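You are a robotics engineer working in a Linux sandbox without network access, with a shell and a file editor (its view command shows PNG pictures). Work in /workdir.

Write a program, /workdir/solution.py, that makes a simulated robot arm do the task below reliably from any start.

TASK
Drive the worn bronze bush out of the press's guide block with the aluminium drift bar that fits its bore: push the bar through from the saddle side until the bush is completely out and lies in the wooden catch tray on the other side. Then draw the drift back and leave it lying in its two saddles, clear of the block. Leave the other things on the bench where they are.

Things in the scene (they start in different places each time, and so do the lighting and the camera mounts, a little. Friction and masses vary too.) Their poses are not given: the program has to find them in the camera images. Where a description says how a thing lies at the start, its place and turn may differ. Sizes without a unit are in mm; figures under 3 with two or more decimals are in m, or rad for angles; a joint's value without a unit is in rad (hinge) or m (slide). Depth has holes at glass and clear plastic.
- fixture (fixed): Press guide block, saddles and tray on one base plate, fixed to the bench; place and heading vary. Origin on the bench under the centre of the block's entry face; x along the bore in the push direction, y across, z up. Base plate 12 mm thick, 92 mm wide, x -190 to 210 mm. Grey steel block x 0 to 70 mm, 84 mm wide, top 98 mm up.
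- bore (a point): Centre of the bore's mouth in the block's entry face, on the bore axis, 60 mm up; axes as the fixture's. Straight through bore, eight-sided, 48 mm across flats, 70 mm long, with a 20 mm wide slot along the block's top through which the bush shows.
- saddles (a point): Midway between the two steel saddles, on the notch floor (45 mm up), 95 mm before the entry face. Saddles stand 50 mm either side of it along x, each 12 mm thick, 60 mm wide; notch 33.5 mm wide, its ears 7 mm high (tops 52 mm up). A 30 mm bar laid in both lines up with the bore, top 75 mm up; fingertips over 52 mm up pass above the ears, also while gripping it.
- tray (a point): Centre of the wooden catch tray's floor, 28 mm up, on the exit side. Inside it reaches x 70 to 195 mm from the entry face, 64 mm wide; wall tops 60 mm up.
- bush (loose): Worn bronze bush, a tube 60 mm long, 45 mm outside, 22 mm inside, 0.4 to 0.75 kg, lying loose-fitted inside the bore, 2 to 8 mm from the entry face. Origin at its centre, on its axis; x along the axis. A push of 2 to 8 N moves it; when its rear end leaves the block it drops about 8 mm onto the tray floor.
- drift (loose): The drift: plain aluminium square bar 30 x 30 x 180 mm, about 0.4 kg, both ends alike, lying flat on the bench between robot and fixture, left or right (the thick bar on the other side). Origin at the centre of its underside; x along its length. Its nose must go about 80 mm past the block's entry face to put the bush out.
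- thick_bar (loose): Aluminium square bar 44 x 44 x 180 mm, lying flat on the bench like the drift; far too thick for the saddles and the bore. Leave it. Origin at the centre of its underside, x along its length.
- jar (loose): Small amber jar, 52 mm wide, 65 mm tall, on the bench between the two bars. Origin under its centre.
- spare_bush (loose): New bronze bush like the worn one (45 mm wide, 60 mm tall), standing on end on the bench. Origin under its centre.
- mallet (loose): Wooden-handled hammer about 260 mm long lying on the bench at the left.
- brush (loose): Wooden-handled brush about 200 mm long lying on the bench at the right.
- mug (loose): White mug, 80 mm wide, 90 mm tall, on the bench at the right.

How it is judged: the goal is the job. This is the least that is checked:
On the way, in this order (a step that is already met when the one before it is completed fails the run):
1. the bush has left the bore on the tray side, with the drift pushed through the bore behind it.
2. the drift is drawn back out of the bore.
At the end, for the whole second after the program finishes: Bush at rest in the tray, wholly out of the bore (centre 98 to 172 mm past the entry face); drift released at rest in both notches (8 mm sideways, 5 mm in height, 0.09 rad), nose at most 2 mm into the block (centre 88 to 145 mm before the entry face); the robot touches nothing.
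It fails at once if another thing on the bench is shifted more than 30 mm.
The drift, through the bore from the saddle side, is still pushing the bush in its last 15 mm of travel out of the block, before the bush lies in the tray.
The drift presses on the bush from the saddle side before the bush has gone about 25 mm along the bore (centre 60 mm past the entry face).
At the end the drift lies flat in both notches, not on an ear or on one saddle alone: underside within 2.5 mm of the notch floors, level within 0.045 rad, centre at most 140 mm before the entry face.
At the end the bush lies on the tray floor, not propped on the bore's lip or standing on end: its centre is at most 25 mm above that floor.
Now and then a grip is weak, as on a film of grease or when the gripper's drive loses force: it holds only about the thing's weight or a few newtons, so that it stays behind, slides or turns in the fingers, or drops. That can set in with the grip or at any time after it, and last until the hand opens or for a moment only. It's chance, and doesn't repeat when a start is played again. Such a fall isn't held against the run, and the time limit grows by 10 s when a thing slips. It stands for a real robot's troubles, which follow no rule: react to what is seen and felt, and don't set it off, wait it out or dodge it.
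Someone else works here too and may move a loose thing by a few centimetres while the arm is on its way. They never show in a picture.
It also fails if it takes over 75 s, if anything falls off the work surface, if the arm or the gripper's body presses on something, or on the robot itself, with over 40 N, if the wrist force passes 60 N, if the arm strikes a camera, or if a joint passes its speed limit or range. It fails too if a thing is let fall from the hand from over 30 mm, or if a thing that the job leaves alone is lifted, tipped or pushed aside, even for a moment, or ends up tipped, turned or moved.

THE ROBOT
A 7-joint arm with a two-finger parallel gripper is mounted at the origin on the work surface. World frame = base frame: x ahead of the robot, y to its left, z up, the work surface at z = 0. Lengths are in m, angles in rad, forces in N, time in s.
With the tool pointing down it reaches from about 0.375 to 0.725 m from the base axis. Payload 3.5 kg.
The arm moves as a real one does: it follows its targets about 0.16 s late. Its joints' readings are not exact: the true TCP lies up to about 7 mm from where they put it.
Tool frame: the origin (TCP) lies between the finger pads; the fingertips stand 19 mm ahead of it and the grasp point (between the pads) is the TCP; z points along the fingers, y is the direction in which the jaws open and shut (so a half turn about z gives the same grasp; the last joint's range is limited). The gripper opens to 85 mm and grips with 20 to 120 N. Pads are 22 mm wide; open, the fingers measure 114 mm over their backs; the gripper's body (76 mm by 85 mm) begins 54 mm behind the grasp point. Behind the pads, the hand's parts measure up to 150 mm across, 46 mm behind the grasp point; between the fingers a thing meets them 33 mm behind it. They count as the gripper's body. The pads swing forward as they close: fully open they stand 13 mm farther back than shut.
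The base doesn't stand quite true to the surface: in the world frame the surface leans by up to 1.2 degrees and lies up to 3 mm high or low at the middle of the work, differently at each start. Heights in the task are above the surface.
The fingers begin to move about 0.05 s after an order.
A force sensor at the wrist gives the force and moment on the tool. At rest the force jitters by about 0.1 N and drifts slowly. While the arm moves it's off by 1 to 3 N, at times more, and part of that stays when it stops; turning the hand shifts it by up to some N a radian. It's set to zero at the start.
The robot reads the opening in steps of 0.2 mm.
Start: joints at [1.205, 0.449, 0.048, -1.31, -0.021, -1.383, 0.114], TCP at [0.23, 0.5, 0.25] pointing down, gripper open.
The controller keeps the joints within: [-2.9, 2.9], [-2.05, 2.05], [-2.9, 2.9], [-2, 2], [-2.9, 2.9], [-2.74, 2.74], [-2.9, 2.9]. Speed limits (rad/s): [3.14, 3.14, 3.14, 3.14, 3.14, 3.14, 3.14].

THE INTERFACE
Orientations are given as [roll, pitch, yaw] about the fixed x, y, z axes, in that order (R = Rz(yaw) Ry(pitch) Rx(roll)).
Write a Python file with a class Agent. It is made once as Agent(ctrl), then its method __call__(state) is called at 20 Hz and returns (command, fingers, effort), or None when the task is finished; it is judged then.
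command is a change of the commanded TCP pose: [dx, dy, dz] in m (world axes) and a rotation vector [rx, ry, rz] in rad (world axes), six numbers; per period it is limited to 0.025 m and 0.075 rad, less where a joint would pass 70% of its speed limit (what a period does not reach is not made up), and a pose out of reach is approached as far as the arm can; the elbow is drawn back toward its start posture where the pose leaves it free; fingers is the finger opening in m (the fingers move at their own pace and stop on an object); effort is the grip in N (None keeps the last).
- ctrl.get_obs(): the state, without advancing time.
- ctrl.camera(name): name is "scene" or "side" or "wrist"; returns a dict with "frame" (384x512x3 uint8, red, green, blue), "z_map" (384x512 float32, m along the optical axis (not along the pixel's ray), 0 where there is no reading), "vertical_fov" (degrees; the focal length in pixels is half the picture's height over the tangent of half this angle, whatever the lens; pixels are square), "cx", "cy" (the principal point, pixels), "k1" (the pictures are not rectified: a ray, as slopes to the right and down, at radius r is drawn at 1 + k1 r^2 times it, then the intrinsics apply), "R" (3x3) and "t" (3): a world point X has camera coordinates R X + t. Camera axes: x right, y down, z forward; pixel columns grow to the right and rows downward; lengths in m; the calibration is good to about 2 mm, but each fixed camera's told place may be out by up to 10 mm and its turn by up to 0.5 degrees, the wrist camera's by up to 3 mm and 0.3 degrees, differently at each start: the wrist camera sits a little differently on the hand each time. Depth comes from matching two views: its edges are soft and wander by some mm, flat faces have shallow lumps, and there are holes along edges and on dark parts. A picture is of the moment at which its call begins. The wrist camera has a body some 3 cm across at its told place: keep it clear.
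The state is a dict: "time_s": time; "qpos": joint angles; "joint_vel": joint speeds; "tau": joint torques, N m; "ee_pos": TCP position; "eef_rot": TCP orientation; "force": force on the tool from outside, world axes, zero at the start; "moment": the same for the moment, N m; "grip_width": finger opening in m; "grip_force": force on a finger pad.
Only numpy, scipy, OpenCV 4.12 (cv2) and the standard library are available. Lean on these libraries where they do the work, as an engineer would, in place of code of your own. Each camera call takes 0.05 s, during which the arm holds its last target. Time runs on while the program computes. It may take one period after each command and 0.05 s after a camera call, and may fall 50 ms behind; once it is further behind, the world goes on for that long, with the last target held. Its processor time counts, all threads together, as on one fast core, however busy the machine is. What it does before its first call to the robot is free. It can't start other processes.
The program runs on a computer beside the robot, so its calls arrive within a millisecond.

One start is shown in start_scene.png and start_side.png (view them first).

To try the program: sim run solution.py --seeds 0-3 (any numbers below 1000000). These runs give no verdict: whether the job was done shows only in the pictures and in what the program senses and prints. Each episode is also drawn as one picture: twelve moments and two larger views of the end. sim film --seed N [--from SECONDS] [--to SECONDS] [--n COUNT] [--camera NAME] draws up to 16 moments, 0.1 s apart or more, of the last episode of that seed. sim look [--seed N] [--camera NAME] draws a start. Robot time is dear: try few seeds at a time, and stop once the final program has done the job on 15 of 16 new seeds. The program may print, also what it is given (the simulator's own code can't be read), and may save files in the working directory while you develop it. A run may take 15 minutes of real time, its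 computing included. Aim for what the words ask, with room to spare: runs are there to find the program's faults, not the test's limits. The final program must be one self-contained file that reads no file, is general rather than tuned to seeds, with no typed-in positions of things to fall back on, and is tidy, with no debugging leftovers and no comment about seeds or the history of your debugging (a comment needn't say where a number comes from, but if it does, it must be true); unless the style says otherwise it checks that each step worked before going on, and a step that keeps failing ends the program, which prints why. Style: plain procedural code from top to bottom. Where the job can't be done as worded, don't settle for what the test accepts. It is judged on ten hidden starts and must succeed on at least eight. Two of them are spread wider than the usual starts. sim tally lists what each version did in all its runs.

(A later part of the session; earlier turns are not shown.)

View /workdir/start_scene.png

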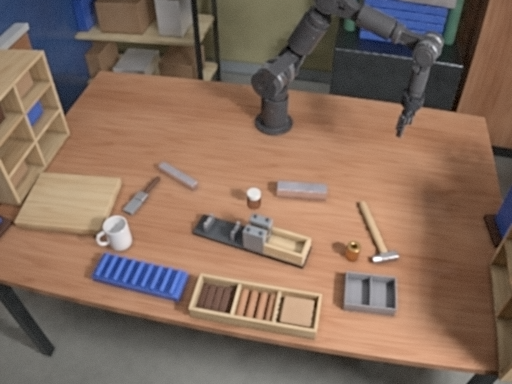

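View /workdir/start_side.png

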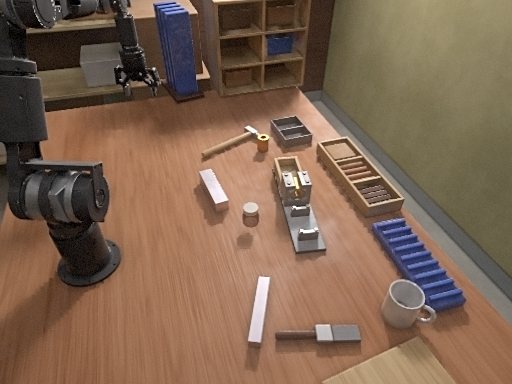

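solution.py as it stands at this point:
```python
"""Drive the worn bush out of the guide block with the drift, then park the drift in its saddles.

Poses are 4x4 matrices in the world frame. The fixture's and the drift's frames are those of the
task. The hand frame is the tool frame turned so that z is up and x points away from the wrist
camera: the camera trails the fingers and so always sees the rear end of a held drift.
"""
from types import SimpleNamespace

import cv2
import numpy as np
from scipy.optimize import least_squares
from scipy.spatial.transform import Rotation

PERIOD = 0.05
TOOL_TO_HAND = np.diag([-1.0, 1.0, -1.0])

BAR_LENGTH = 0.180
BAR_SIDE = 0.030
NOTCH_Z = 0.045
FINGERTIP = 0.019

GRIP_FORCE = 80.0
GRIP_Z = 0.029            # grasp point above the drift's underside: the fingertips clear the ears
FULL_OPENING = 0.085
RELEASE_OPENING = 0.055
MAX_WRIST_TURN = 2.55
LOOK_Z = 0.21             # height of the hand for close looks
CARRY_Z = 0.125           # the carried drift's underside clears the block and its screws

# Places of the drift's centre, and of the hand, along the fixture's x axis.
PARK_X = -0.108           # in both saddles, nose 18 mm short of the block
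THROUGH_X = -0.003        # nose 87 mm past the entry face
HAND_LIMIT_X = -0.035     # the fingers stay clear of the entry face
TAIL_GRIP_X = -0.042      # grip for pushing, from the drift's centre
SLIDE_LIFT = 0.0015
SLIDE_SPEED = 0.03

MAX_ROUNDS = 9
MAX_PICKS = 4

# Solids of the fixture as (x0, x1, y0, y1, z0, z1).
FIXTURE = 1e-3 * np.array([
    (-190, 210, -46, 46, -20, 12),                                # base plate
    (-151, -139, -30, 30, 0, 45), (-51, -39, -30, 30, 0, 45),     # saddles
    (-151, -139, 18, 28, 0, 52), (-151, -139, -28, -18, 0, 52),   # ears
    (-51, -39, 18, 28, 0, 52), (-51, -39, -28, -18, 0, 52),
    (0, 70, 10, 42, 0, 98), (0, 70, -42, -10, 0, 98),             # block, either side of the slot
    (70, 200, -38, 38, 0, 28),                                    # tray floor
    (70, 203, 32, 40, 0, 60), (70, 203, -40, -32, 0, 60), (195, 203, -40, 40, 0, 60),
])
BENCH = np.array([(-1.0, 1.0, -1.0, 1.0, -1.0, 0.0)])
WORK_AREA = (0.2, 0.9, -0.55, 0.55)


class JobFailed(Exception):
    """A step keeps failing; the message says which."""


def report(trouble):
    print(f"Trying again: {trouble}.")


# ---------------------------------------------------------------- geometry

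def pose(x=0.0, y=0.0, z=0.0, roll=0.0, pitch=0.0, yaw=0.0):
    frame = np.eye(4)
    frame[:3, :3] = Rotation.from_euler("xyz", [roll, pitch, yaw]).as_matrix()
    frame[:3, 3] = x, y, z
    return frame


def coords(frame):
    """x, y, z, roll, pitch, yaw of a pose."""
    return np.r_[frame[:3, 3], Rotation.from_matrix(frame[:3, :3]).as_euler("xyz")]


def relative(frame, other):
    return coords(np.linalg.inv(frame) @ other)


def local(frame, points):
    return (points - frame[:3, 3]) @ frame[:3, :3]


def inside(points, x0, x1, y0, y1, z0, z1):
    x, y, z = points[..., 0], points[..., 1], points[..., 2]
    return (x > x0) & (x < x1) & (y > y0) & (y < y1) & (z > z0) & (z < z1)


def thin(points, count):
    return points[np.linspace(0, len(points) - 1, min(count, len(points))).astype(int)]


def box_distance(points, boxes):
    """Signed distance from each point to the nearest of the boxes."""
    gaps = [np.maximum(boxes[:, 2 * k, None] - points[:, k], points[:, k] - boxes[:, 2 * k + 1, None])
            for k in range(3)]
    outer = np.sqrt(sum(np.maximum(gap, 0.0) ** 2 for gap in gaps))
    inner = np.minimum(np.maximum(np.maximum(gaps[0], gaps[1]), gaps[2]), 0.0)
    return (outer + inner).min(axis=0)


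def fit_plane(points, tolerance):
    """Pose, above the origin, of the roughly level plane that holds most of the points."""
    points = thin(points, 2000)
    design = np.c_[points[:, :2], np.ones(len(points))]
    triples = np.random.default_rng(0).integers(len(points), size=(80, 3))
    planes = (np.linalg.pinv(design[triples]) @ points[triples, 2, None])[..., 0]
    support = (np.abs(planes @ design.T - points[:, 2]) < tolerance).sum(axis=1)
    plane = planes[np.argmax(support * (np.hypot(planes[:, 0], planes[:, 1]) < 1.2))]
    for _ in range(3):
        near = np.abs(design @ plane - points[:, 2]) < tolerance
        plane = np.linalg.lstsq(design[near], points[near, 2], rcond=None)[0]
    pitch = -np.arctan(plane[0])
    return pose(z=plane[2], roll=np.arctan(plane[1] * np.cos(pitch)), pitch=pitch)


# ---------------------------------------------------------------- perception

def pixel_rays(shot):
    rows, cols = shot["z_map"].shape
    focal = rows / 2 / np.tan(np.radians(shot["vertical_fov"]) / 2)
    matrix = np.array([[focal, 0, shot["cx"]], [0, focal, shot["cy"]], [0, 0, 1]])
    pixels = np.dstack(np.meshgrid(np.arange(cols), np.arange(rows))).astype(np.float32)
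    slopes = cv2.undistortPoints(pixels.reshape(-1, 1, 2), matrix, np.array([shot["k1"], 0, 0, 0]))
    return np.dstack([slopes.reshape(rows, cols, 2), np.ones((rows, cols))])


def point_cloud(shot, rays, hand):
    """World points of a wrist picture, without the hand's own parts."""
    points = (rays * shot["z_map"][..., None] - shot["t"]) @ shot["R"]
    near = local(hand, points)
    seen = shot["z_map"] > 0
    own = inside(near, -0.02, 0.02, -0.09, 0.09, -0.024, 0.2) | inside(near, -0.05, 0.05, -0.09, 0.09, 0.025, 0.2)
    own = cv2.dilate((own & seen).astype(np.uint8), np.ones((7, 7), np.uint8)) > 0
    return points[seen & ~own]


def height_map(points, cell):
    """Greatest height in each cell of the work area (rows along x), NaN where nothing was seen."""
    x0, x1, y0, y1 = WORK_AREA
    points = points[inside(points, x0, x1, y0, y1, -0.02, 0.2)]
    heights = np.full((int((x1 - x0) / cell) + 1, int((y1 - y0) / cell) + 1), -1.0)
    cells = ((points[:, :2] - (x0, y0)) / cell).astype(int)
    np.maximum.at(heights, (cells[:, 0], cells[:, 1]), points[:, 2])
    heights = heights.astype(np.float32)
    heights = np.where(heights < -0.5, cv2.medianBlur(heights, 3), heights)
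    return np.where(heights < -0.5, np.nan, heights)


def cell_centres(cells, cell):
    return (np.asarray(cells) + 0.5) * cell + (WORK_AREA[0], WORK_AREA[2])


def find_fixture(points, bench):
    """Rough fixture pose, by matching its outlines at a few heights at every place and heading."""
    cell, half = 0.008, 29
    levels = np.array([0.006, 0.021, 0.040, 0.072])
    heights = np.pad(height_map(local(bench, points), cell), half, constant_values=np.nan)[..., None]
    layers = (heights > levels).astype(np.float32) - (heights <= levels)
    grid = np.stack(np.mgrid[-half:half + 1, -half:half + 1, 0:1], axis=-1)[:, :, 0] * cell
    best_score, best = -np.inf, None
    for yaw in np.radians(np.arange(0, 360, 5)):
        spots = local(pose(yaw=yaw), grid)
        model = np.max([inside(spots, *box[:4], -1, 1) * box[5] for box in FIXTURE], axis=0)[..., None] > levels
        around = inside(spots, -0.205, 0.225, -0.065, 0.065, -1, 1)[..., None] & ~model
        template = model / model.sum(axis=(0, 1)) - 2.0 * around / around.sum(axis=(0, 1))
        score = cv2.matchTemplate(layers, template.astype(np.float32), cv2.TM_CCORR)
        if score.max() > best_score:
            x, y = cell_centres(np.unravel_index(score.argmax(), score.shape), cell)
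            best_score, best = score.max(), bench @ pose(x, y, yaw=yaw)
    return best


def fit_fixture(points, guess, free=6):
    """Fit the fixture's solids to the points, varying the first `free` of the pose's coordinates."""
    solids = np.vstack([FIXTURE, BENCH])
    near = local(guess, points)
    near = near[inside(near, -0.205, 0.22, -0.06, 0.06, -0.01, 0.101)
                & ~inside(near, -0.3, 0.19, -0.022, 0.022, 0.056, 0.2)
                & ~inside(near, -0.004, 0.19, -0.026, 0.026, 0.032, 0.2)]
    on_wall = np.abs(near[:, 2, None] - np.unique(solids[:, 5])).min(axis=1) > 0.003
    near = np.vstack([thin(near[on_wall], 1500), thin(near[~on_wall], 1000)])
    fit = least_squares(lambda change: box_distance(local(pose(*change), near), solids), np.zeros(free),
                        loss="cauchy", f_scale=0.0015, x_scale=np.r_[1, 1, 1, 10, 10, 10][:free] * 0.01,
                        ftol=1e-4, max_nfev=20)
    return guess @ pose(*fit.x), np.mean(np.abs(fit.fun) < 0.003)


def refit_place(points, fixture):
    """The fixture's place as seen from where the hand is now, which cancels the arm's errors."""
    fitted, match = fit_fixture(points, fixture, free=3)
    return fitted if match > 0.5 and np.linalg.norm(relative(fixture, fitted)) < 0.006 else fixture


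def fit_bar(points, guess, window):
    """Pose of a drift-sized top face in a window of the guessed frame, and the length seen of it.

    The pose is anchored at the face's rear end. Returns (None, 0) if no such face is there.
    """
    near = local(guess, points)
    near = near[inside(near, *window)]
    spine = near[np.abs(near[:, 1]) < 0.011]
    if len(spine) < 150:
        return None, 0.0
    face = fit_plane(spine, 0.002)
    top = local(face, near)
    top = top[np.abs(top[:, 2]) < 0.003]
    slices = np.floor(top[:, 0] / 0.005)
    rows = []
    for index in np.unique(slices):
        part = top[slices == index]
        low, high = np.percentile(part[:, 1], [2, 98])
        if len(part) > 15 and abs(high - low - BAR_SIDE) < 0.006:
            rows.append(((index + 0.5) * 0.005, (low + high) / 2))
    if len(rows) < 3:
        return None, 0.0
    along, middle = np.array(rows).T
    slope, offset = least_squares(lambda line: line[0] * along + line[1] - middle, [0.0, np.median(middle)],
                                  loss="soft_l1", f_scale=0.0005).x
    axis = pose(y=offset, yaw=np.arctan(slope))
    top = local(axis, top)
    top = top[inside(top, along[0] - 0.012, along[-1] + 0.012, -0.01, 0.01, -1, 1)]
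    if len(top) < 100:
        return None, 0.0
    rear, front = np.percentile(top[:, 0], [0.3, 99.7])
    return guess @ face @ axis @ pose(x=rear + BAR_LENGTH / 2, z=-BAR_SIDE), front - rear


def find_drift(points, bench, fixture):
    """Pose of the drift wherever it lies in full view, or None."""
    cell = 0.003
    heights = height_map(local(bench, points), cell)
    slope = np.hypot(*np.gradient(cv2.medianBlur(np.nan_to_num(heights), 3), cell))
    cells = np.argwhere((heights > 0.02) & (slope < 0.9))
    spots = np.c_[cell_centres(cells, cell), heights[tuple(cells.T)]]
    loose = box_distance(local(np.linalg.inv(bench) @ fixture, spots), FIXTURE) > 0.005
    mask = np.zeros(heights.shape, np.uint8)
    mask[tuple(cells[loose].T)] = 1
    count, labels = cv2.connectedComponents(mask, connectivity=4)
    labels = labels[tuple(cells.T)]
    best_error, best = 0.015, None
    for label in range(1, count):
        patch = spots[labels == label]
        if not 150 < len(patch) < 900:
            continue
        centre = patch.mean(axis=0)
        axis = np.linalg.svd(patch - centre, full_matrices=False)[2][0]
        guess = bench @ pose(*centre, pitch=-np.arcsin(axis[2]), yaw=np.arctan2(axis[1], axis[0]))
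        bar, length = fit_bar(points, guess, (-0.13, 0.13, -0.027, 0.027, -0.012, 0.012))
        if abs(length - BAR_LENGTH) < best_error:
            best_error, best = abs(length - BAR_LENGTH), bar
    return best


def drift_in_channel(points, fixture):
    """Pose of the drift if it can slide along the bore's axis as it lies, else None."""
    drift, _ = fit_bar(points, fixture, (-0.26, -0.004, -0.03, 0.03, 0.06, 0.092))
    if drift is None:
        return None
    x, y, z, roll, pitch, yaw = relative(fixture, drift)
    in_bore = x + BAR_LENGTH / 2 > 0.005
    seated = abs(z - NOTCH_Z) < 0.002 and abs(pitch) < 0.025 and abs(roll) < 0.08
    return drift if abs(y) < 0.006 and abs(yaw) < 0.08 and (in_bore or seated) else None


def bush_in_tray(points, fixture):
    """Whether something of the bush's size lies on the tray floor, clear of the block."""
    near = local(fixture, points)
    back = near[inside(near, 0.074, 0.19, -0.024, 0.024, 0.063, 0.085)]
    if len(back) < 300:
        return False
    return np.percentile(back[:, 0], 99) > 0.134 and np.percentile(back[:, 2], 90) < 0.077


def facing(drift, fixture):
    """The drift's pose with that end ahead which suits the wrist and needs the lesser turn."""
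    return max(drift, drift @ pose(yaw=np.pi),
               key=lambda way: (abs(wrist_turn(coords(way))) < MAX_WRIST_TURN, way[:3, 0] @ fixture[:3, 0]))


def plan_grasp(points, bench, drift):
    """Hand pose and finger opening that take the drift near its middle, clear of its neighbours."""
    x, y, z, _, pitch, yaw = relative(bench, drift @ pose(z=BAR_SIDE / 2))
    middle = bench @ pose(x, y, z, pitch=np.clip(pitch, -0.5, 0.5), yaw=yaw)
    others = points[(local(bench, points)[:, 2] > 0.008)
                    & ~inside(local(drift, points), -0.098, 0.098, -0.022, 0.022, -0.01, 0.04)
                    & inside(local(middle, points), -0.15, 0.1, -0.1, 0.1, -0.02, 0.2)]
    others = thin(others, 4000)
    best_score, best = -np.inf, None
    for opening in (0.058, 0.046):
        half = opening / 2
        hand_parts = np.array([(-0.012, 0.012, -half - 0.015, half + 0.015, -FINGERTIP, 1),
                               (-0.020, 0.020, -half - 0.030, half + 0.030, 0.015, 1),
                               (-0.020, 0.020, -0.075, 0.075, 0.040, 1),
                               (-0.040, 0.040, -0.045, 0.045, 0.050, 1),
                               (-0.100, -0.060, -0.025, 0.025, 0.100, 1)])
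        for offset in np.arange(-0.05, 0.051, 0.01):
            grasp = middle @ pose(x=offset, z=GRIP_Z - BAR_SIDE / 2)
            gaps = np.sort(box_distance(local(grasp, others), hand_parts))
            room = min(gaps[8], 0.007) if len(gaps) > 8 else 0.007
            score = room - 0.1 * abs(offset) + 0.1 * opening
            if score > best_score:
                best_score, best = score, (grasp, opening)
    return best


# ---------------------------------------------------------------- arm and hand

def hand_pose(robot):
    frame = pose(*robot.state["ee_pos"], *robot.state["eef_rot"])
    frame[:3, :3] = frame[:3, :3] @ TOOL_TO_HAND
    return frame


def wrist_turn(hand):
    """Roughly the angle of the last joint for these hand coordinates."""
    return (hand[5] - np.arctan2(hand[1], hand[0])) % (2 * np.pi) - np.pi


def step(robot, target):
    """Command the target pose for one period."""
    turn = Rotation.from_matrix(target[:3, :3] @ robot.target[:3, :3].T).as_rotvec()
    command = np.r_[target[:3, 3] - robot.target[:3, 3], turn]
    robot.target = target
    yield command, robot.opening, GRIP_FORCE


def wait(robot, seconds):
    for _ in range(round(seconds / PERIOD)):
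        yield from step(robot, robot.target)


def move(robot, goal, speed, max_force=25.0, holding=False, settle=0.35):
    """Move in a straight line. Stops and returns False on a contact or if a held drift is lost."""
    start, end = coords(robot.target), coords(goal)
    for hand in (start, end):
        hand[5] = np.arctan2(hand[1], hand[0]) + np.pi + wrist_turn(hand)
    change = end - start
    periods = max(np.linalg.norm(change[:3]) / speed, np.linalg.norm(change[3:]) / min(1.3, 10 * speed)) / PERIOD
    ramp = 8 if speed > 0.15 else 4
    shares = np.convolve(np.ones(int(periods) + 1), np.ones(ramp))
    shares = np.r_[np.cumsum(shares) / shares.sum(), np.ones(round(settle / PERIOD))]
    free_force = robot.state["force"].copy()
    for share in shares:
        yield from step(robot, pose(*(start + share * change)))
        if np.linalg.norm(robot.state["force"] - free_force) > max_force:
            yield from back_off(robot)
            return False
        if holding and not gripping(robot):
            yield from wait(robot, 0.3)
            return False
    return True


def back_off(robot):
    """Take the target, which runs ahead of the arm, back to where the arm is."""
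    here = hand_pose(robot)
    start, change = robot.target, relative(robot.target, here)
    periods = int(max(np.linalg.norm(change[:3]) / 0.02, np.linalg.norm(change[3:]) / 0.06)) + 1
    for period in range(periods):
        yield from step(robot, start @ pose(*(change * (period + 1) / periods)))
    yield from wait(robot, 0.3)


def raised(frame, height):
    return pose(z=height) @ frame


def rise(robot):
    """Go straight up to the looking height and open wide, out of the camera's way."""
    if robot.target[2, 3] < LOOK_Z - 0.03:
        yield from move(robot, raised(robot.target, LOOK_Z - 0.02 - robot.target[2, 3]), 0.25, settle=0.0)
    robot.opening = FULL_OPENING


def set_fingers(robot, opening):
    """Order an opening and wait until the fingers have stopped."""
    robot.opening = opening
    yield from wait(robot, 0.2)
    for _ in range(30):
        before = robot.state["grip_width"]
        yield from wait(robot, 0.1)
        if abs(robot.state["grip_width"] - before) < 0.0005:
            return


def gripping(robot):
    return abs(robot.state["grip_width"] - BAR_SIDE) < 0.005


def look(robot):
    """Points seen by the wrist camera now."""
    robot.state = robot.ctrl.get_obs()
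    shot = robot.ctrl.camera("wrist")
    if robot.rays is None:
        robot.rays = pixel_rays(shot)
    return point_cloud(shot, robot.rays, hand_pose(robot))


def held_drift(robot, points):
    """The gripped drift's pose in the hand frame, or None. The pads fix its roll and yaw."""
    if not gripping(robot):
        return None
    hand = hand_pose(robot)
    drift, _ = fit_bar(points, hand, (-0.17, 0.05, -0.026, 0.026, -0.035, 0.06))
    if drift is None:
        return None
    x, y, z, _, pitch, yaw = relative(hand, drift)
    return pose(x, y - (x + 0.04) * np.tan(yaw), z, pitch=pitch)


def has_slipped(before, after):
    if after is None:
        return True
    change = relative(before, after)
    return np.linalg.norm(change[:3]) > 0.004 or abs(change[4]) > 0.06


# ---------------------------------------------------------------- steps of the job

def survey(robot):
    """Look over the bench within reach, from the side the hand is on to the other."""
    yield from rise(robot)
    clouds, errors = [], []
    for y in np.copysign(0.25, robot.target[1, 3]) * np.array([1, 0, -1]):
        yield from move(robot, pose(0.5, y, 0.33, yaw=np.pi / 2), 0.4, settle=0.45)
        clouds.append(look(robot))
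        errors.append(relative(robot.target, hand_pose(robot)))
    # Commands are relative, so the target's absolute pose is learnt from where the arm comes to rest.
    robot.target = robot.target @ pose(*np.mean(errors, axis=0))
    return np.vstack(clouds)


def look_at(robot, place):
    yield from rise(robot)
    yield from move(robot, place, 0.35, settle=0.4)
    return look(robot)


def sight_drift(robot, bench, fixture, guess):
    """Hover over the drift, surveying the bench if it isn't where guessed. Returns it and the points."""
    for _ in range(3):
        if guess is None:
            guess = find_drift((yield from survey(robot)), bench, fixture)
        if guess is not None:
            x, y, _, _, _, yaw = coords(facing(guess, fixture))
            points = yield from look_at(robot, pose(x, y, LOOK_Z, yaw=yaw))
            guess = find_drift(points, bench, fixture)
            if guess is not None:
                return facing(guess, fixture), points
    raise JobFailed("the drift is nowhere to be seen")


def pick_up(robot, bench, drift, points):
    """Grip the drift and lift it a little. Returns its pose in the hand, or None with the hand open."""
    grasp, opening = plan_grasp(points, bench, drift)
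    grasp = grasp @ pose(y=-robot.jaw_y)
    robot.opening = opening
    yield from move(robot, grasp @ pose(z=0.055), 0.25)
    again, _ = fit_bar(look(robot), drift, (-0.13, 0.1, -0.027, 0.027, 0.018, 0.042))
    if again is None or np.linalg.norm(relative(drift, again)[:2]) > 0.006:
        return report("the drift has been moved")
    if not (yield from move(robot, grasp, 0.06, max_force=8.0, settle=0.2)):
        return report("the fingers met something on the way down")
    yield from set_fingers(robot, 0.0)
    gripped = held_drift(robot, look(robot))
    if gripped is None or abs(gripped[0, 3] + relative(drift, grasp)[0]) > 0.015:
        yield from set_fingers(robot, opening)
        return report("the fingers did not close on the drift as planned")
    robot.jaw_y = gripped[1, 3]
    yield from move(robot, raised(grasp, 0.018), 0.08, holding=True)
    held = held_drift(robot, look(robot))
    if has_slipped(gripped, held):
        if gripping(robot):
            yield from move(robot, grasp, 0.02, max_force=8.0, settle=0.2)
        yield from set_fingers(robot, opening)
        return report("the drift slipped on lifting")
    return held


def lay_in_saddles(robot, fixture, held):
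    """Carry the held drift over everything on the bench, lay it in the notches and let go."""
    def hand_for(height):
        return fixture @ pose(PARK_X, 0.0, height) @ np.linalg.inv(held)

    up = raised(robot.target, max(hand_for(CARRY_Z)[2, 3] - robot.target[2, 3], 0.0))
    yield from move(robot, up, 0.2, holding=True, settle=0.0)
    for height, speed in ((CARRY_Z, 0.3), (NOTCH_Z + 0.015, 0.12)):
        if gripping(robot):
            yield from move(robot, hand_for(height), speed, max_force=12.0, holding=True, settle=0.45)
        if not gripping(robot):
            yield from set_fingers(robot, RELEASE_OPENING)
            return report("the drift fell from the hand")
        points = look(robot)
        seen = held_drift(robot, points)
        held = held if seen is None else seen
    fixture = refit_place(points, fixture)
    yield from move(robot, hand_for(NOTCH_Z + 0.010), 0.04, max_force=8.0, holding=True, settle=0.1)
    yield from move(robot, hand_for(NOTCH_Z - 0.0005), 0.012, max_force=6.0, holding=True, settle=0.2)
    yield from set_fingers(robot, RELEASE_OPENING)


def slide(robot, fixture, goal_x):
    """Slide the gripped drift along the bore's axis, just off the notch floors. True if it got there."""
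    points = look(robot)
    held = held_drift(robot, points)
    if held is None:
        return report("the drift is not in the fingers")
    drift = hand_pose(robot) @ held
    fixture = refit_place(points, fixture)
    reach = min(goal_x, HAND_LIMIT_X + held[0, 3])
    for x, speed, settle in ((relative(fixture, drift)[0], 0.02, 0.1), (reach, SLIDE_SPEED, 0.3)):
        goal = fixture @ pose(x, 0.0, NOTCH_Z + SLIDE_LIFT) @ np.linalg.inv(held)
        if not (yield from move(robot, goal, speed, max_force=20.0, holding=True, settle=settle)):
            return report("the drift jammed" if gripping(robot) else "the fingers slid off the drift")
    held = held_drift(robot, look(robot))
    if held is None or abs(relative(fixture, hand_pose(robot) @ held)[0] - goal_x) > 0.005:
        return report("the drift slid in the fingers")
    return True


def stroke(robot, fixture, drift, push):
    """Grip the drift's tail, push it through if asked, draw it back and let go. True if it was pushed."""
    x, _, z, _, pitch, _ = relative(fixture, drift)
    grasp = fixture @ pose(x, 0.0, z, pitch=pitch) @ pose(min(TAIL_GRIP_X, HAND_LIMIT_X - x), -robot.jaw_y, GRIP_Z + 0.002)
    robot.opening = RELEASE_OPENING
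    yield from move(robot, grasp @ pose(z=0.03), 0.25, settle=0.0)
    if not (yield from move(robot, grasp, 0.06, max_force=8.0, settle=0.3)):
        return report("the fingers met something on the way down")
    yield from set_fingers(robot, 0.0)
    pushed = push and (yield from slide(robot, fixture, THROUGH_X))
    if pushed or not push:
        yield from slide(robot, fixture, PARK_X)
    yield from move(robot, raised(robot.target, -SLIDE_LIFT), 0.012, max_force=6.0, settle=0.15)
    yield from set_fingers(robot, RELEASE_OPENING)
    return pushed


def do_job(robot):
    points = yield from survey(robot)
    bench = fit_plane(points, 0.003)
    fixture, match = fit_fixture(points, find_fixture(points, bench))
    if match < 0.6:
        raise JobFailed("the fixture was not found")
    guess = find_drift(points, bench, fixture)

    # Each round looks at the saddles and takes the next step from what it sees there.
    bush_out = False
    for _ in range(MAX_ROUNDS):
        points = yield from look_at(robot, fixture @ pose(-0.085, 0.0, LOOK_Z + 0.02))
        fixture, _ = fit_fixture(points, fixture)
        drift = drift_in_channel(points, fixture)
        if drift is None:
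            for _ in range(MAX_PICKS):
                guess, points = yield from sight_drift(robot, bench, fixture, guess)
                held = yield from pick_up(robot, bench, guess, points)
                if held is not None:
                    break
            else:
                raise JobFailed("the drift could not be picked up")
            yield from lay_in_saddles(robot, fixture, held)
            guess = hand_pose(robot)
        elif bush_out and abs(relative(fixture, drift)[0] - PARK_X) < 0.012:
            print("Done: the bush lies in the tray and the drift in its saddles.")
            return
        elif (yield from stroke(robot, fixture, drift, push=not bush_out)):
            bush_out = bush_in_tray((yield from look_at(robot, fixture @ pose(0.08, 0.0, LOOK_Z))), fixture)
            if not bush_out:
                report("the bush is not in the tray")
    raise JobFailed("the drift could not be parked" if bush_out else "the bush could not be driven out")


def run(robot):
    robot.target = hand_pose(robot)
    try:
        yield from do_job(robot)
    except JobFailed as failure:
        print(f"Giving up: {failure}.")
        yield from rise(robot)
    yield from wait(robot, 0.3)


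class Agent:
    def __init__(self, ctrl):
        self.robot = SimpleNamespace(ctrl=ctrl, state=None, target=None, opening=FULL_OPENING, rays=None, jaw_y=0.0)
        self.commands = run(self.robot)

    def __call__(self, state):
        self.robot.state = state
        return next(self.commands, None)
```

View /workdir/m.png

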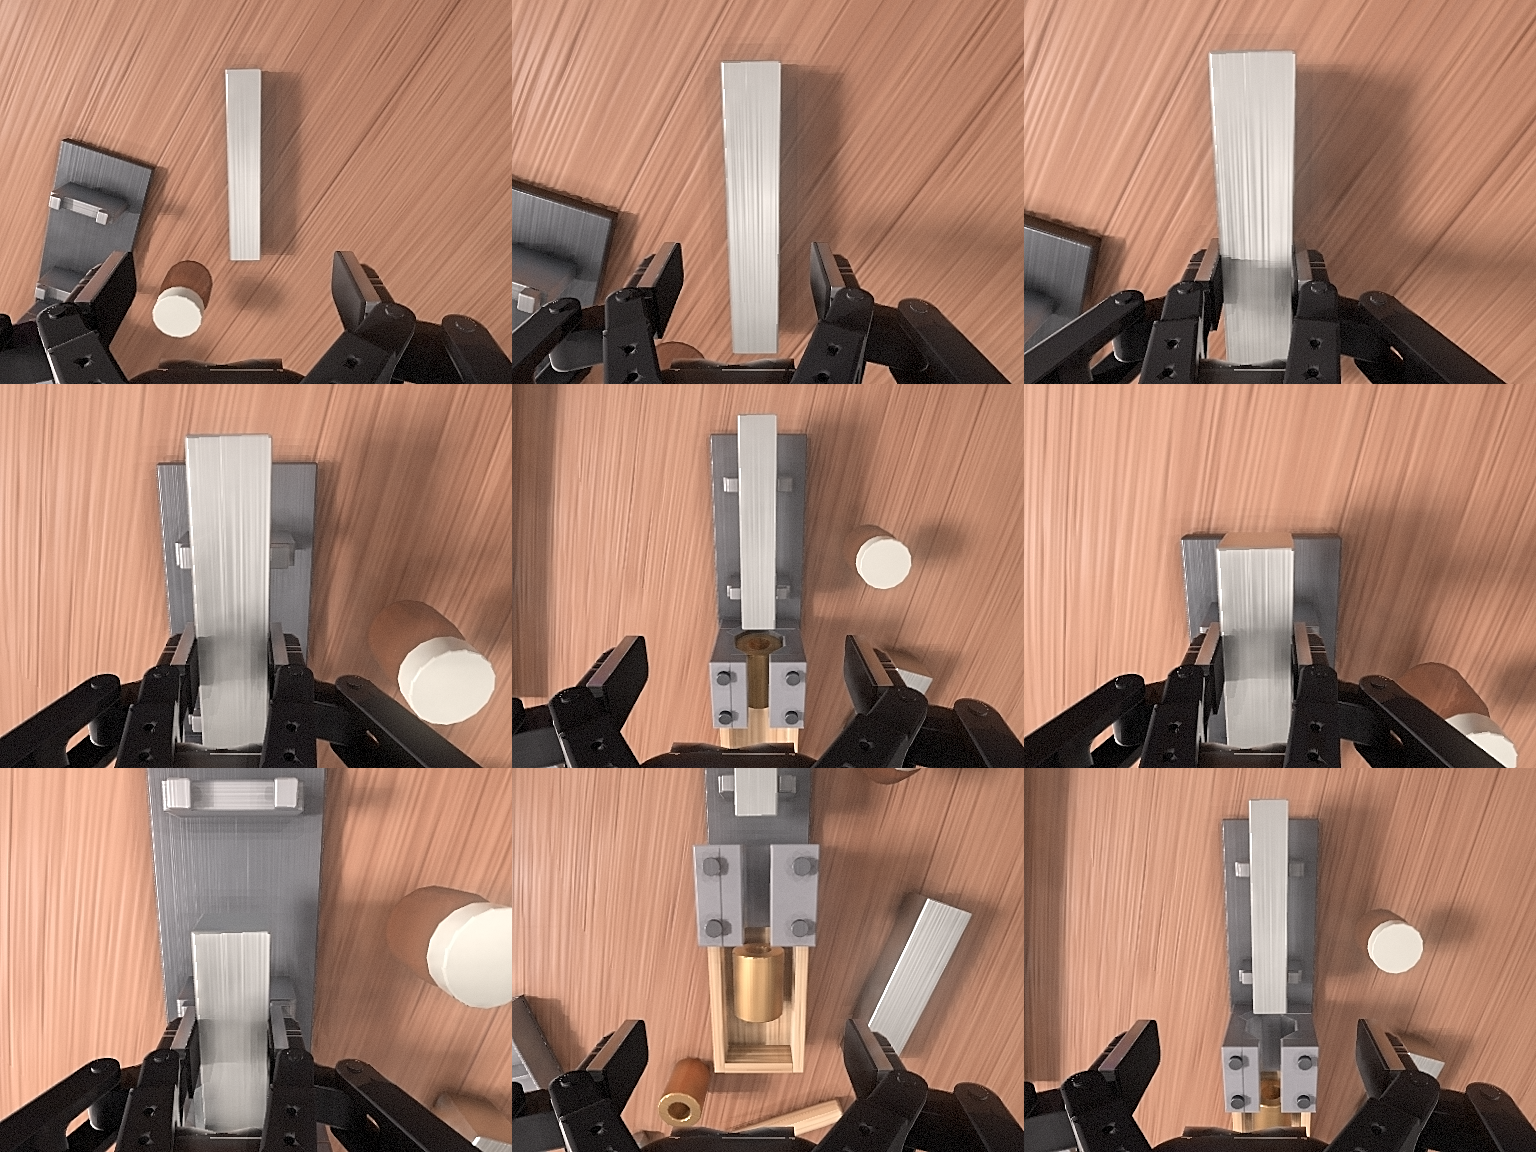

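```bash
cd /workdir; python3 - <<'E'
s=open('solution.py').read()
def rep(a,b):
    global s
    assert s.count(a)>=1,a
    s=s.replace(a,b)
rep('''    free_force = robot.state["force"].copy()
''','''    if not holding:
        robot.free_force = robot.state["force"].copy()
''')
rep('''robot.state["force"] - free_force''','''robot.state["force"] - robot.free_force''')
rep('''    """Move in a straight line. Stops and returns False on a contact or if a held drift is lost."""
''','''    """Move in a straight line. Stops and returns False on a contact or if a held drift is lost.

    Contact is judged against the force reading last taken while nothing was pressing on the hand.
    """
''')
rep('''        points = look(robot)
        seen = held''','''        robot.free_force = robot.state["force"].copy()
        points = look(robot)
        seen = held''')
rep("move(robot, grasp, 0.02, max_force=8.0, settle=0.2)","move(robot, grasp, 0.02, max_force=8.0, holding=True, settle=0.2)")
rep("max_force=20.0, holding","holding")
rep("0.012, max_force=6.0, settle=0.15)","0.012, max_force=6.0, holding=True, settle=0.15)")
rep("hand_for(height), speed, max_force=12.0","hand_for(height), speed, max_force=15.0")
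rep("max_force=25.0","max_force=28.0")
rep("GRIP_FORCE = 80.0","GRIP_FORCE = 70.0")
rep("opening=FULL_OPENING, rays=None, jaw_y=0.0)","opening=FULL_OPENING,\n                                     free_force=np.zeros(3), rays=None, jaw_y=0.0)")
open('solution.py','w').write(s)
E
cat solution.py foot.py > dev.py; time sim run dev.py --seeds 2-7
```

```text
seed 2: ran (38.7 s, 0.35 s of it while the program computed)
  peaks (forces smoothed over 0.04 s; joint_speed as a share of its limit): {'wrist_N': 13.6, 'joint_speed': 0.3}; upsets: ['drift was moved 19 mm at 9.0 s']
  printed:
    5.9 #2 fit_fixture (array([  2.8,  -3.4,  -0. ,   2.8,  -2. , -24.7]), 0.92)
    5.9 #2 find_drift [ 432.   214.8    5.5    3.2  -12.3 1474.7]
    7.8 #3 fit_fixture (array([  0.5,  -1.8,   0.8,  -3. ,   3.7, -11. ]), 0.91)
    7.8 #3 drift_in_channel None
    9.55 #4 find_drift [ 448.9  205.2    4.9   -2.4  -10.8 1478.1]
    9.55 #4 plan_grasp (array([-0. , -0. , 29. ,  2.4,  0. , -0. ]), 0.058)
    12.55 #6 held_drift (array([  1.5,   0.7, -29.2,   0. ,  -2.1,   0. ]), 28.4, 74)
    13.35 #7 held_drift (array([  1.4,   0.5, -29.3,   0. ,  -0.5,   0. ]), 28.4, 72)
    16.2 #8 held_drift (array([  2. ,   0.6, -29.4,   0. ,  -1.1,   0. ]), 28.4, 72)
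    17.4 #9 held_drift (array([  2. ,   0.7, -29.4,   0. ,  -0.5,   0. ]), 28.4, 72)
    17.4 #9 fit_fixture (array([ 0.4, -1. , -0. , -0. ,  0. ,  0. ]), 0.82)
    21.25 #10 fit_fixture (array([-0. ,  0.2, -0.1, -0.5, -0.1,  0.8]), 0.83)
    21.25 #10 drift_in_channel [-108.5   -0.1   44.8    6.2    0.9   -9.6]
    23.65 #11 held_drift (array([ 42.4,   0.9, -31.6,   0. ,  -2.4,   0. ]), 28.4, 74)
    23.65 #11 fit_fixture (array([ 0.4, -1.3, -0.2,  0. ,  0. ,  0. ]), 0.83)
    28.2 #12 held_drift (array([ 42.2,   0.9, -32. ,   0. ,   3.2,   0. ]), 28.4, 72)
    28.25 #13 held_drift (array([ 42.1,   0.8, -32.1,   0. ,   4.1,   0. ]), 28.4, 72)
    28.25 #13 fit_fixture (array([ 0.2, -0.7,  0.3,  0. ,  0. ,  0. ]), 0.88)
    32.6 #14 held_drift (array([ 42.1,   0.7, -32.1,   0. ,   4.2,   0. ]), 28.4, 72)
    35.75 #15 bush_in_tray True
    37.05 #16 fit_fixture (array([-0. , -0.1, -0. , -0.9,  0.4, -0.6]), 0.84)
    37.05 #16 drift_in_channel [-108.3   -0.3   44.8    3.     1.3  -15.9]
    Done: the bush lies in the tray and the drift in its saddles.
    /workdir/d/r_3418047.pkl
seed 3: ran (39.08 s, 0.28 s of it while the program computed)
  peaks (forces smoothed over 0.04 s; joint_speed as a share of its limit): {'wrist_N': 11.32, 'joint_speed': 0.3}; upsets: ['drift was moved 25 mm at 8.5 s']
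  printed:
    5.9 #2 fit_fixture (array([  1.8,  -1.2,  -0. ,  -0.2,   0.5, -53. ]), 0.91)
    5.9 #2 find_drift [  495.4   236.7     4.9    15.1     3.4 -1465.6]
    7.48 #3 fit_fixture (array([ 0.3, -0.8,  0.1,  1.8,  1.1, -3.2]), 0.9)
    7.48 #3 drift_in_channel None
    9.58 #4 find_drift [  483.8   257.8     4.5    24.7     2.9 -1463.3]
    9.58 #4 plan_grasp (array([-0., -0., 29.,  2.,  0.,  0.]), 0.058)
    12.58 #6 held_drift (array([  3.9,   0.2, -29.6,   0. ,   0.1,   0. ]), 28.4, 74)
    13.38 #7 held_drift (array([  3.9,   0.2, -29.7,   0. ,   0.9,   0. ]), 28.4, 72)
    16.83 #8 held_drift (array([  4.2,   0.2, -29.8,   0. ,   0.7,   0. ]), 28.4, 72)
    18.03 #9 held_drift (array([  3.9,   0.2, -29.8,   0. ,   1. ,   0. ]), 28.4, 72)
    18.03 #9 fit_fixture (array([-0.3, -0.3,  0. ,  0. ,  0. ,  0. ]), 0.81)
    21.88 #10 fit_fixture (array([-0.3,  0.1, -0. , -1.4,  0.6, -0.6]), 0.83)
    21.88 #10 drift_in_channel [-106.8    0.5   44.7    3.6   -0.1   -3.4]
    24.23 #11 held_drift (array([ 40.6,   0.1, -31.7,   0. ,  -2.4,   0. ]), 28.2, 74)
    24.23 #11 fit_fixture (array([-0.2, -0.8, -0.2,  0. ,  0. ,  0. ]), 0.85)
    28.68 #12 held_drift (array([ 37.2,   0.3, -34.4,   0. ,   2.3,   0. ]), 28.1, 74)
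    28.73 #13 held_drift (array([ 37.1,   0.2, -34.4,   0. ,   2.6,   0. ]), 28.1, 74)
    28.73 #13 fit_fixture (array([-0.6, -0.2, -0.2,  0. ,  0. ,  0. ]), 0.87)
    33.03 #14 held_drift (array([ 37.2,   0.3, -34.5,   0. ,   3.6,   0. ]), 28.1, 72)
    36.13 #15 bush_in_tray True
    37.43 #16 fit_fixture (array([ 0.2,  0.2,  0.1,  0.9, -1.2,  1.9]), 0.83)
    37.43 #16 drift_in_channel [-107.6    0.6   44.7    5.4    1.4   -6.5]
    Done: the bush lies in the tray and the drift in its saddles.
    /workdir/d/r_3424653.pkl
seed 4: ran (38.46 s, 0.31 s of it while the program computed)
  peaks (forces smoothed over 0.04 s; joint_speed as a share of its limit): {'wrist_N': 16.41, 'joint_speed': 0.36}
  printed:
    5.9 #2 fit_fixture (array([  1.7,  -1.1,  -0.2,   1.8,  -0.8, -29. ]), 0.93)
    5.9 #2 find_drift [  415.4  -220.1     9.8   -14.9    -2.9 -1306.5]
    7.86 #3 fit_fixture (array([ 0.2, -1.4, -0.2, -4.9,  1.4, -7.2]), 0.9)
    7.86 #3 drift_in_channel None
    9.56 #4 find_drift [  415.5  -221.9     8.3   -20.2     0.6 -1307.4]
    9.56 #4 plan_grasp (array([ 0. ,  0.1, 29. , -8.8,  0. ,  0. ]), 0.058)
    12.56 #6 held_drift (array([  4.1,   0.1, -30.5,   0. ,   1.3,   0. ]), 28.4, 74)
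    13.36 #7 held_drift (array([  4.2,   0.1, -30.6,   0. ,   0.4,   0. ]), 28.4, 72)
    16.06 #8 held_drift (array([  4.2,   0. , -30.8,   0. ,   1.8,   0. ]), 28.4, 72)
    17.26 #9 held_drift (array([  4.2,   0.2, -30.8,   0. ,   1.4,   0. ]), 28.4, 72)
    17.26 #9 fit_fixture (array([ 0.8, -0.6, -0.9,  0. ,  0. , -0. ]), 0.82)
    21.16 #10 fit_fixture (array([-0.5,  0.4, -0.2,  1.8,  1.9,  2.6]), 0.83)
    21.16 #10 drift_in_channel [-105.9    0.2   44.3    7.4    0.5   -6.5]
    23.51 #11 held_drift (array([ 39.7,  -0.1, -32.7,   0. ,  -1.8,   0. ]), 28.4, 73)
    23.51 #11 fit_fixture (array([ 1. , -0.7, -1.4,  0. ,  0. , -0. ]), 0.85)
    28.01 #12 held_drift (array([ 39.8,   0.2, -33.1,   0. ,   3.9,   0. ]), 28.4, 71)
    28.06 #13 held_drift (array([ 39.8,   0.3, -33. ,   0. ,   2.7,   0. ]), 28.4, 71)
    28.06 #13 fit_fixture (array([ 1. , -0.7, -1. ,  0. ,  0. , -0. ]), 0.89)
    32.36 #14 held_drift (array([ 39.7,   0.2, -33.1,   0. ,   4.5,   0. ]), 28.4, 71)
    35.51 #15 bush_in_tray True
    36.81 #16 fit_fixture (array([-0. ,  0.1, -0. ,  2.1, -0.2,  2.8]), 0.84)
    36.81 #16 drift_in_channel [-105.1   -0.1   44.4    3.1    0.8   -4.5]
    Done: the bush lies in the tray and the drift in its saddles.
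    /workdir/d/r_3417617.pkl
seed 5: ran (38.98 s, 0.23 s of it while the program computed)
  peaks (forces smoothed over 0.04 s; joint_speed as a share of its limit): {'wrist_N': 13.03, 'joint_speed': 0.32}
  printed:
    5.9 #2 fit_fixture (array([  4.7,  -4.5,  -0.1,   3.6,  -1. , -16.8]), 0.92)
    5.9 #2 find_drift [ 411.4  261.5    6.1   17.1  -16.4 1208.4]
    7.47 #3 fit_fixture (array([ -0.1,  -0.9,   0.2,  -3.3,   2.7, -12.1]), 0.92)
    7.47 #3 drift_in_channel None
    9.43 #4 find_drift [ 410.7  262.2    5.6    4.2  -14.8 1211.3]
    9.43 #4 plan_grasp (array([-0. , -0. , 29. ,  2.5,  0. ,  0. ]), 0.058)
    12.43 #6 held_drift (array([  2.1,   0.8, -29.4,   0. ,  -0.7,   0. ]), 28.6, 74)
    13.22 #7 held_drift (array([  2.3,   0.7, -29.5,   0. ,  -1.1,   0. ]), 28.6, 72)
    16.38 #8 held_drift (array([  2.3,   0.9, -29.6,   0. ,  -0.9,   0. ]), 28.6, 72)
    17.57 #9 held_drift (array([  2.3,   1. , -29.6,   0. ,  -0.6,   0. ]), 28.6, 72)
    17.57 #9 fit_fixture (array([ 0.1, -0.9,  0.1, -0. ,  0. ,  0. ]), 0.83)
    21.43 #10 fit_fixture (array([-0.2,  0.3, -0.1,  1.7,  1.4,  1.4]), 0.83)
    21.43 #10 drift_in_channel [-109.2   -0.2   44.7   -3.9    0.4  -10.5]
    23.77 #11 held_drift (array([ 43.1,   1.1, -31.6,   0. ,  -3.9,   0. ]), 28.4, 73)
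    23.77 #11 fit_fixture (array([ 0.3, -1.4, -0.2, -0. ,  0. ,  0. ]), 0.8)
    28.43 #12 held_drift (array([ 42.9,   1.1, -32. ,   0. ,   2.3,   0. ]), 28.4, 70)
    28.48 #13 held_drift (array([ 42.8,   0.9, -32. ,   0. ,   2.7,   0. ]), 28.4, 70)
    28.48 #13 fit_fixture (array([-0.1, -0.6,  0.2, -0. ,  0. ,  0. ]), 0.86)
    32.83 #14 held_drift (array([ 43. ,   1. , -32. ,   0. ,   2.6,   0. ]), 28.4, 70)
    36.02 #15 bush_in_tray True
    37.33 #16 fit_fixture (array([ 0.1,  0.2,  0. , -1. , -0.9,  0.4]), 0.84)
    37.33 #16 drift_in_channel [-108.9   -0.7   44.8    0.     0.9  -10.6]
    Done: the bush lies in the tray and the drift in its saddles.
    /workdir/d/r_3415970.pkl
seed 6: ran (38.49 s, 0.34 s of it while the program computed)
  peaks (forces smoothed over 0.04 s; joint_speed as a share of its limit): {'wrist_N': 12.13, 'joint_speed': 0.3}
  printed:
    5.9 #2 fit_fixture (array([ 3.4, -4.1, -0. , -2.1,  1.3, 22.3]), 0.89)
    5.9 #2 find_drift [  435.8   133.8    10.3   -13.5     7.9 -1413.1]
    7.39 #3 fit_fixture (array([ 0.3, -0.2,  0.2,  3.2, -0.3, -2.7]), 0.9)
    7.39 #3 drift_in_channel None
    9.24 #4 find_drift [  435.7   134.6     9.6   -19.1     6.8 -1420.1]
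    9.24 #4 plan_grasp (array([ 0. ,  0.1, 29. , -7.1,  0. ,  0. ]), 0.058)
    12.24 #6 held_drift (array([  3.6,   0.9, -29.4,   0. ,   2.1,   0. ]), 28.4, 73)
    13.04 #7 held_drift (array([  3.8,   1.2, -29.4,   0. ,   2.1,   0. ]), 28.4, 71)
    16.09 #8 held_drift (array([  4.2,   1.1, -29.5,   0. ,   2.4,   0. ]), 28.4, 71)
    17.29 #9 held_drift (array([  4.2,   1.2, -29.6,   0. ,   2.8,   0. ]), 28.4, 71)
    17.29 #9 fit_fixture (array([-0.5, -0.6,  0.1,  0. ,  0. ,  0. ]), 0.82)
    21.14 #10 fit_fixture (array([-0.1, -0.4, -0.1,  0.9,  1.1, -2.1]), 0.83)
    21.14 #10 drift_in_channel [-108.4   -0.    44.8    0.8   -0.4   -1.7]
    23.49 #11 held_drift (array([ 41.4,   0.9, -31.6,   0. ,  -3.5,   0. ]), 28.2, 74)
    23.49 #11 fit_fixture (array([-0.4, -0.7, -0.2,  0. ,  0. , -0. ]), 0.81)
    27.99 #12 held_drift (array([ 41.2,   0.9, -32.1,   0. ,   4.4,   0. ]), 28.2, 72)
    28.04 #13 held_drift (array([ 41. ,   1. , -32. ,   0. ,   3.9,   0. ]), 28.2, 72)
    28.04 #13 fit_fixture (array([-0.7, -0.3, -0.1,  0. ,  0. , -0. ]), 0.86)
    32.39 #14 held_drift (array([ 41.1,   1. , -32.1,   0. ,   4.6,   0. ]), 28.2, 72)
    35.54 #15 bush_in_tray True
    36.84 #16 fit_fixture (array([ 0.1,  0. ,  0.1, -1.6, -1. , -1. ]), 0.83)
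    36.84 #16 drift_in_channel [-107.5   -0.7   44.7    1.8    0.6   -4.5]
    Done: the bush lies in the tray and the drift in its saddles.
    /workdir/d/r_3491378.pkl
seed 7: ran (44.68 s, 0.33 s of it while the program computed)
  peaks (forces smoothed over 0.04 s; joint_speed as a share of its limit): {'wrist_N': 20.25, 'joint_speed': 0.3}
  printed:
    5.9 #2 fit_fixture (array([  3.6,   1.9,  -0.1,   0.2,  -0.1, -47. ]), 0.91)
    5.9 #2 find_drift [  464.5  -160.5     2.7    11.1    10.  -1483.4]
    7.63 #3 fit_fixture (array([-0.8, -0.5,  0.7,  4.1, -0.1, -5.3]), 0.91)
    7.63 #3 drift_in_channel None
    8.88 #4 find_drift [  464.9  -162.4     2.4     6.8    17.4 -1499. ]
    8.88 #4 plan_grasp (array([ 0. ,  0. , 29. , -2.8,  0. , -0. ]), 0.058)
    11.88 #6 held_drift (array([  4.9,  -1.1, -29.3,   0. ,  -0.1,   0. ]), 28.4, 74)
    12.68 #7 held_drift (array([  4.5,  -0.8, -35. ,   0. ,   4.2,   0. ]), 27.9, 76)
    13.63 #7 back_off [-0.4  0.2 12.2]
    Trying again: the drift slipped on lifting.
    16.23 #8 find_drift [  464.1  -162.3     2.4    13.2    16.9 -1505. ]
    16.23 #8 plan_grasp (array([-0. , -0.1, 29. ,  3.6,  0. , -0. ]), 0.058)
    19.23 #10 held_drift (array([  3.9,  -0.9, -29.3,   0. ,  -0.6,   0. ]), 28.4, 74)
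    20.03 #11 held_drift (array([  3.8,  -0.9, -29.4,   0. ,   0.7,   0. ]), 28.4, 71)
    22.28 #12 held_drift (array([  3.9,  -0.9, -29.5,   0. ,   1.1,   0. ]), 28.4, 71)
    23.48 #13 held_drift (array([  3.9,  -0.8, -29.6,   0. ,   1. ,   0. ]), 28.4, 71)
    23.48 #13 fit_fixture (array([-0.5, -1.1,  0.2, -0. ,  0. , -0. ]), 0.81)
    27.28 #14 fit_fixture (array([-0.1, -0.2, -0. , -2.5, -0.4,  0.7]), 0.84)
    27.28 #14 drift_in_channel [-108.9    0.5   44.9   -4.6    1.8   -5.2]
    29.63 #15 held_drift (array([ 42.2,  -0.6, -31.4,   0. ,  -2.4,   0. ]), 28.2, 74)
    29.63 #15 fit_fixture (array([-0.4, -0.7,  0.3,  0. ,  0. ,  0. ]), 0.82)
    34.18 #16 held_drift (array([ 41.1,  -0.8, -33.7,   0. ,   1.7,   0. ]), 28.1, 75)
    34.23 #17 held_drift (array([ 41.2,  -0.9, -33.6,   0. ,   0.1,   0. ]), 28.1, 75)
    34.23 #17 fit_fixture (array([-0.6, -0.8,  0.2,  0. ,  0. ,  0. ]), 0.86)
    38.58 #18 held_drift (array([ 41.1,  -0.8, -33.9,   0. ,   3.8,   0. ]), 28.1, 73)
    41.73 #19 bush_in_tray True
    43.03 #20 fit_fixture (array([ 0. ,  0.1,  0. , -1.4,  0.2, -0.8]), 0.84)
    43.03 #20 drift_in_channel [-108.5   -0.2   44.9    3.6    2.2   -3.8]
    Done: the bush lies in the tray and the drift in its saddles.
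    /workdir/d/r_3508977.pkl
seed 2 drawn, picture: /workdir/pics/film_14_2.png
seed 3 drawn, picture: /workdir/pics/film_14_3.png
seed 4 drawn, picture: /workdir/pics/film_14_4.png
seed 5 drawn, picture: /workdir/pics/film_14_5.png
seed 6 drawn, picture: /workdir/pics/film_14_6.png
seed 7 drawn, picture: /workdir/pics/film_14_7.png
6 run

real	3m1.339s
user	0m0.061s
sys	0m0.020s
```

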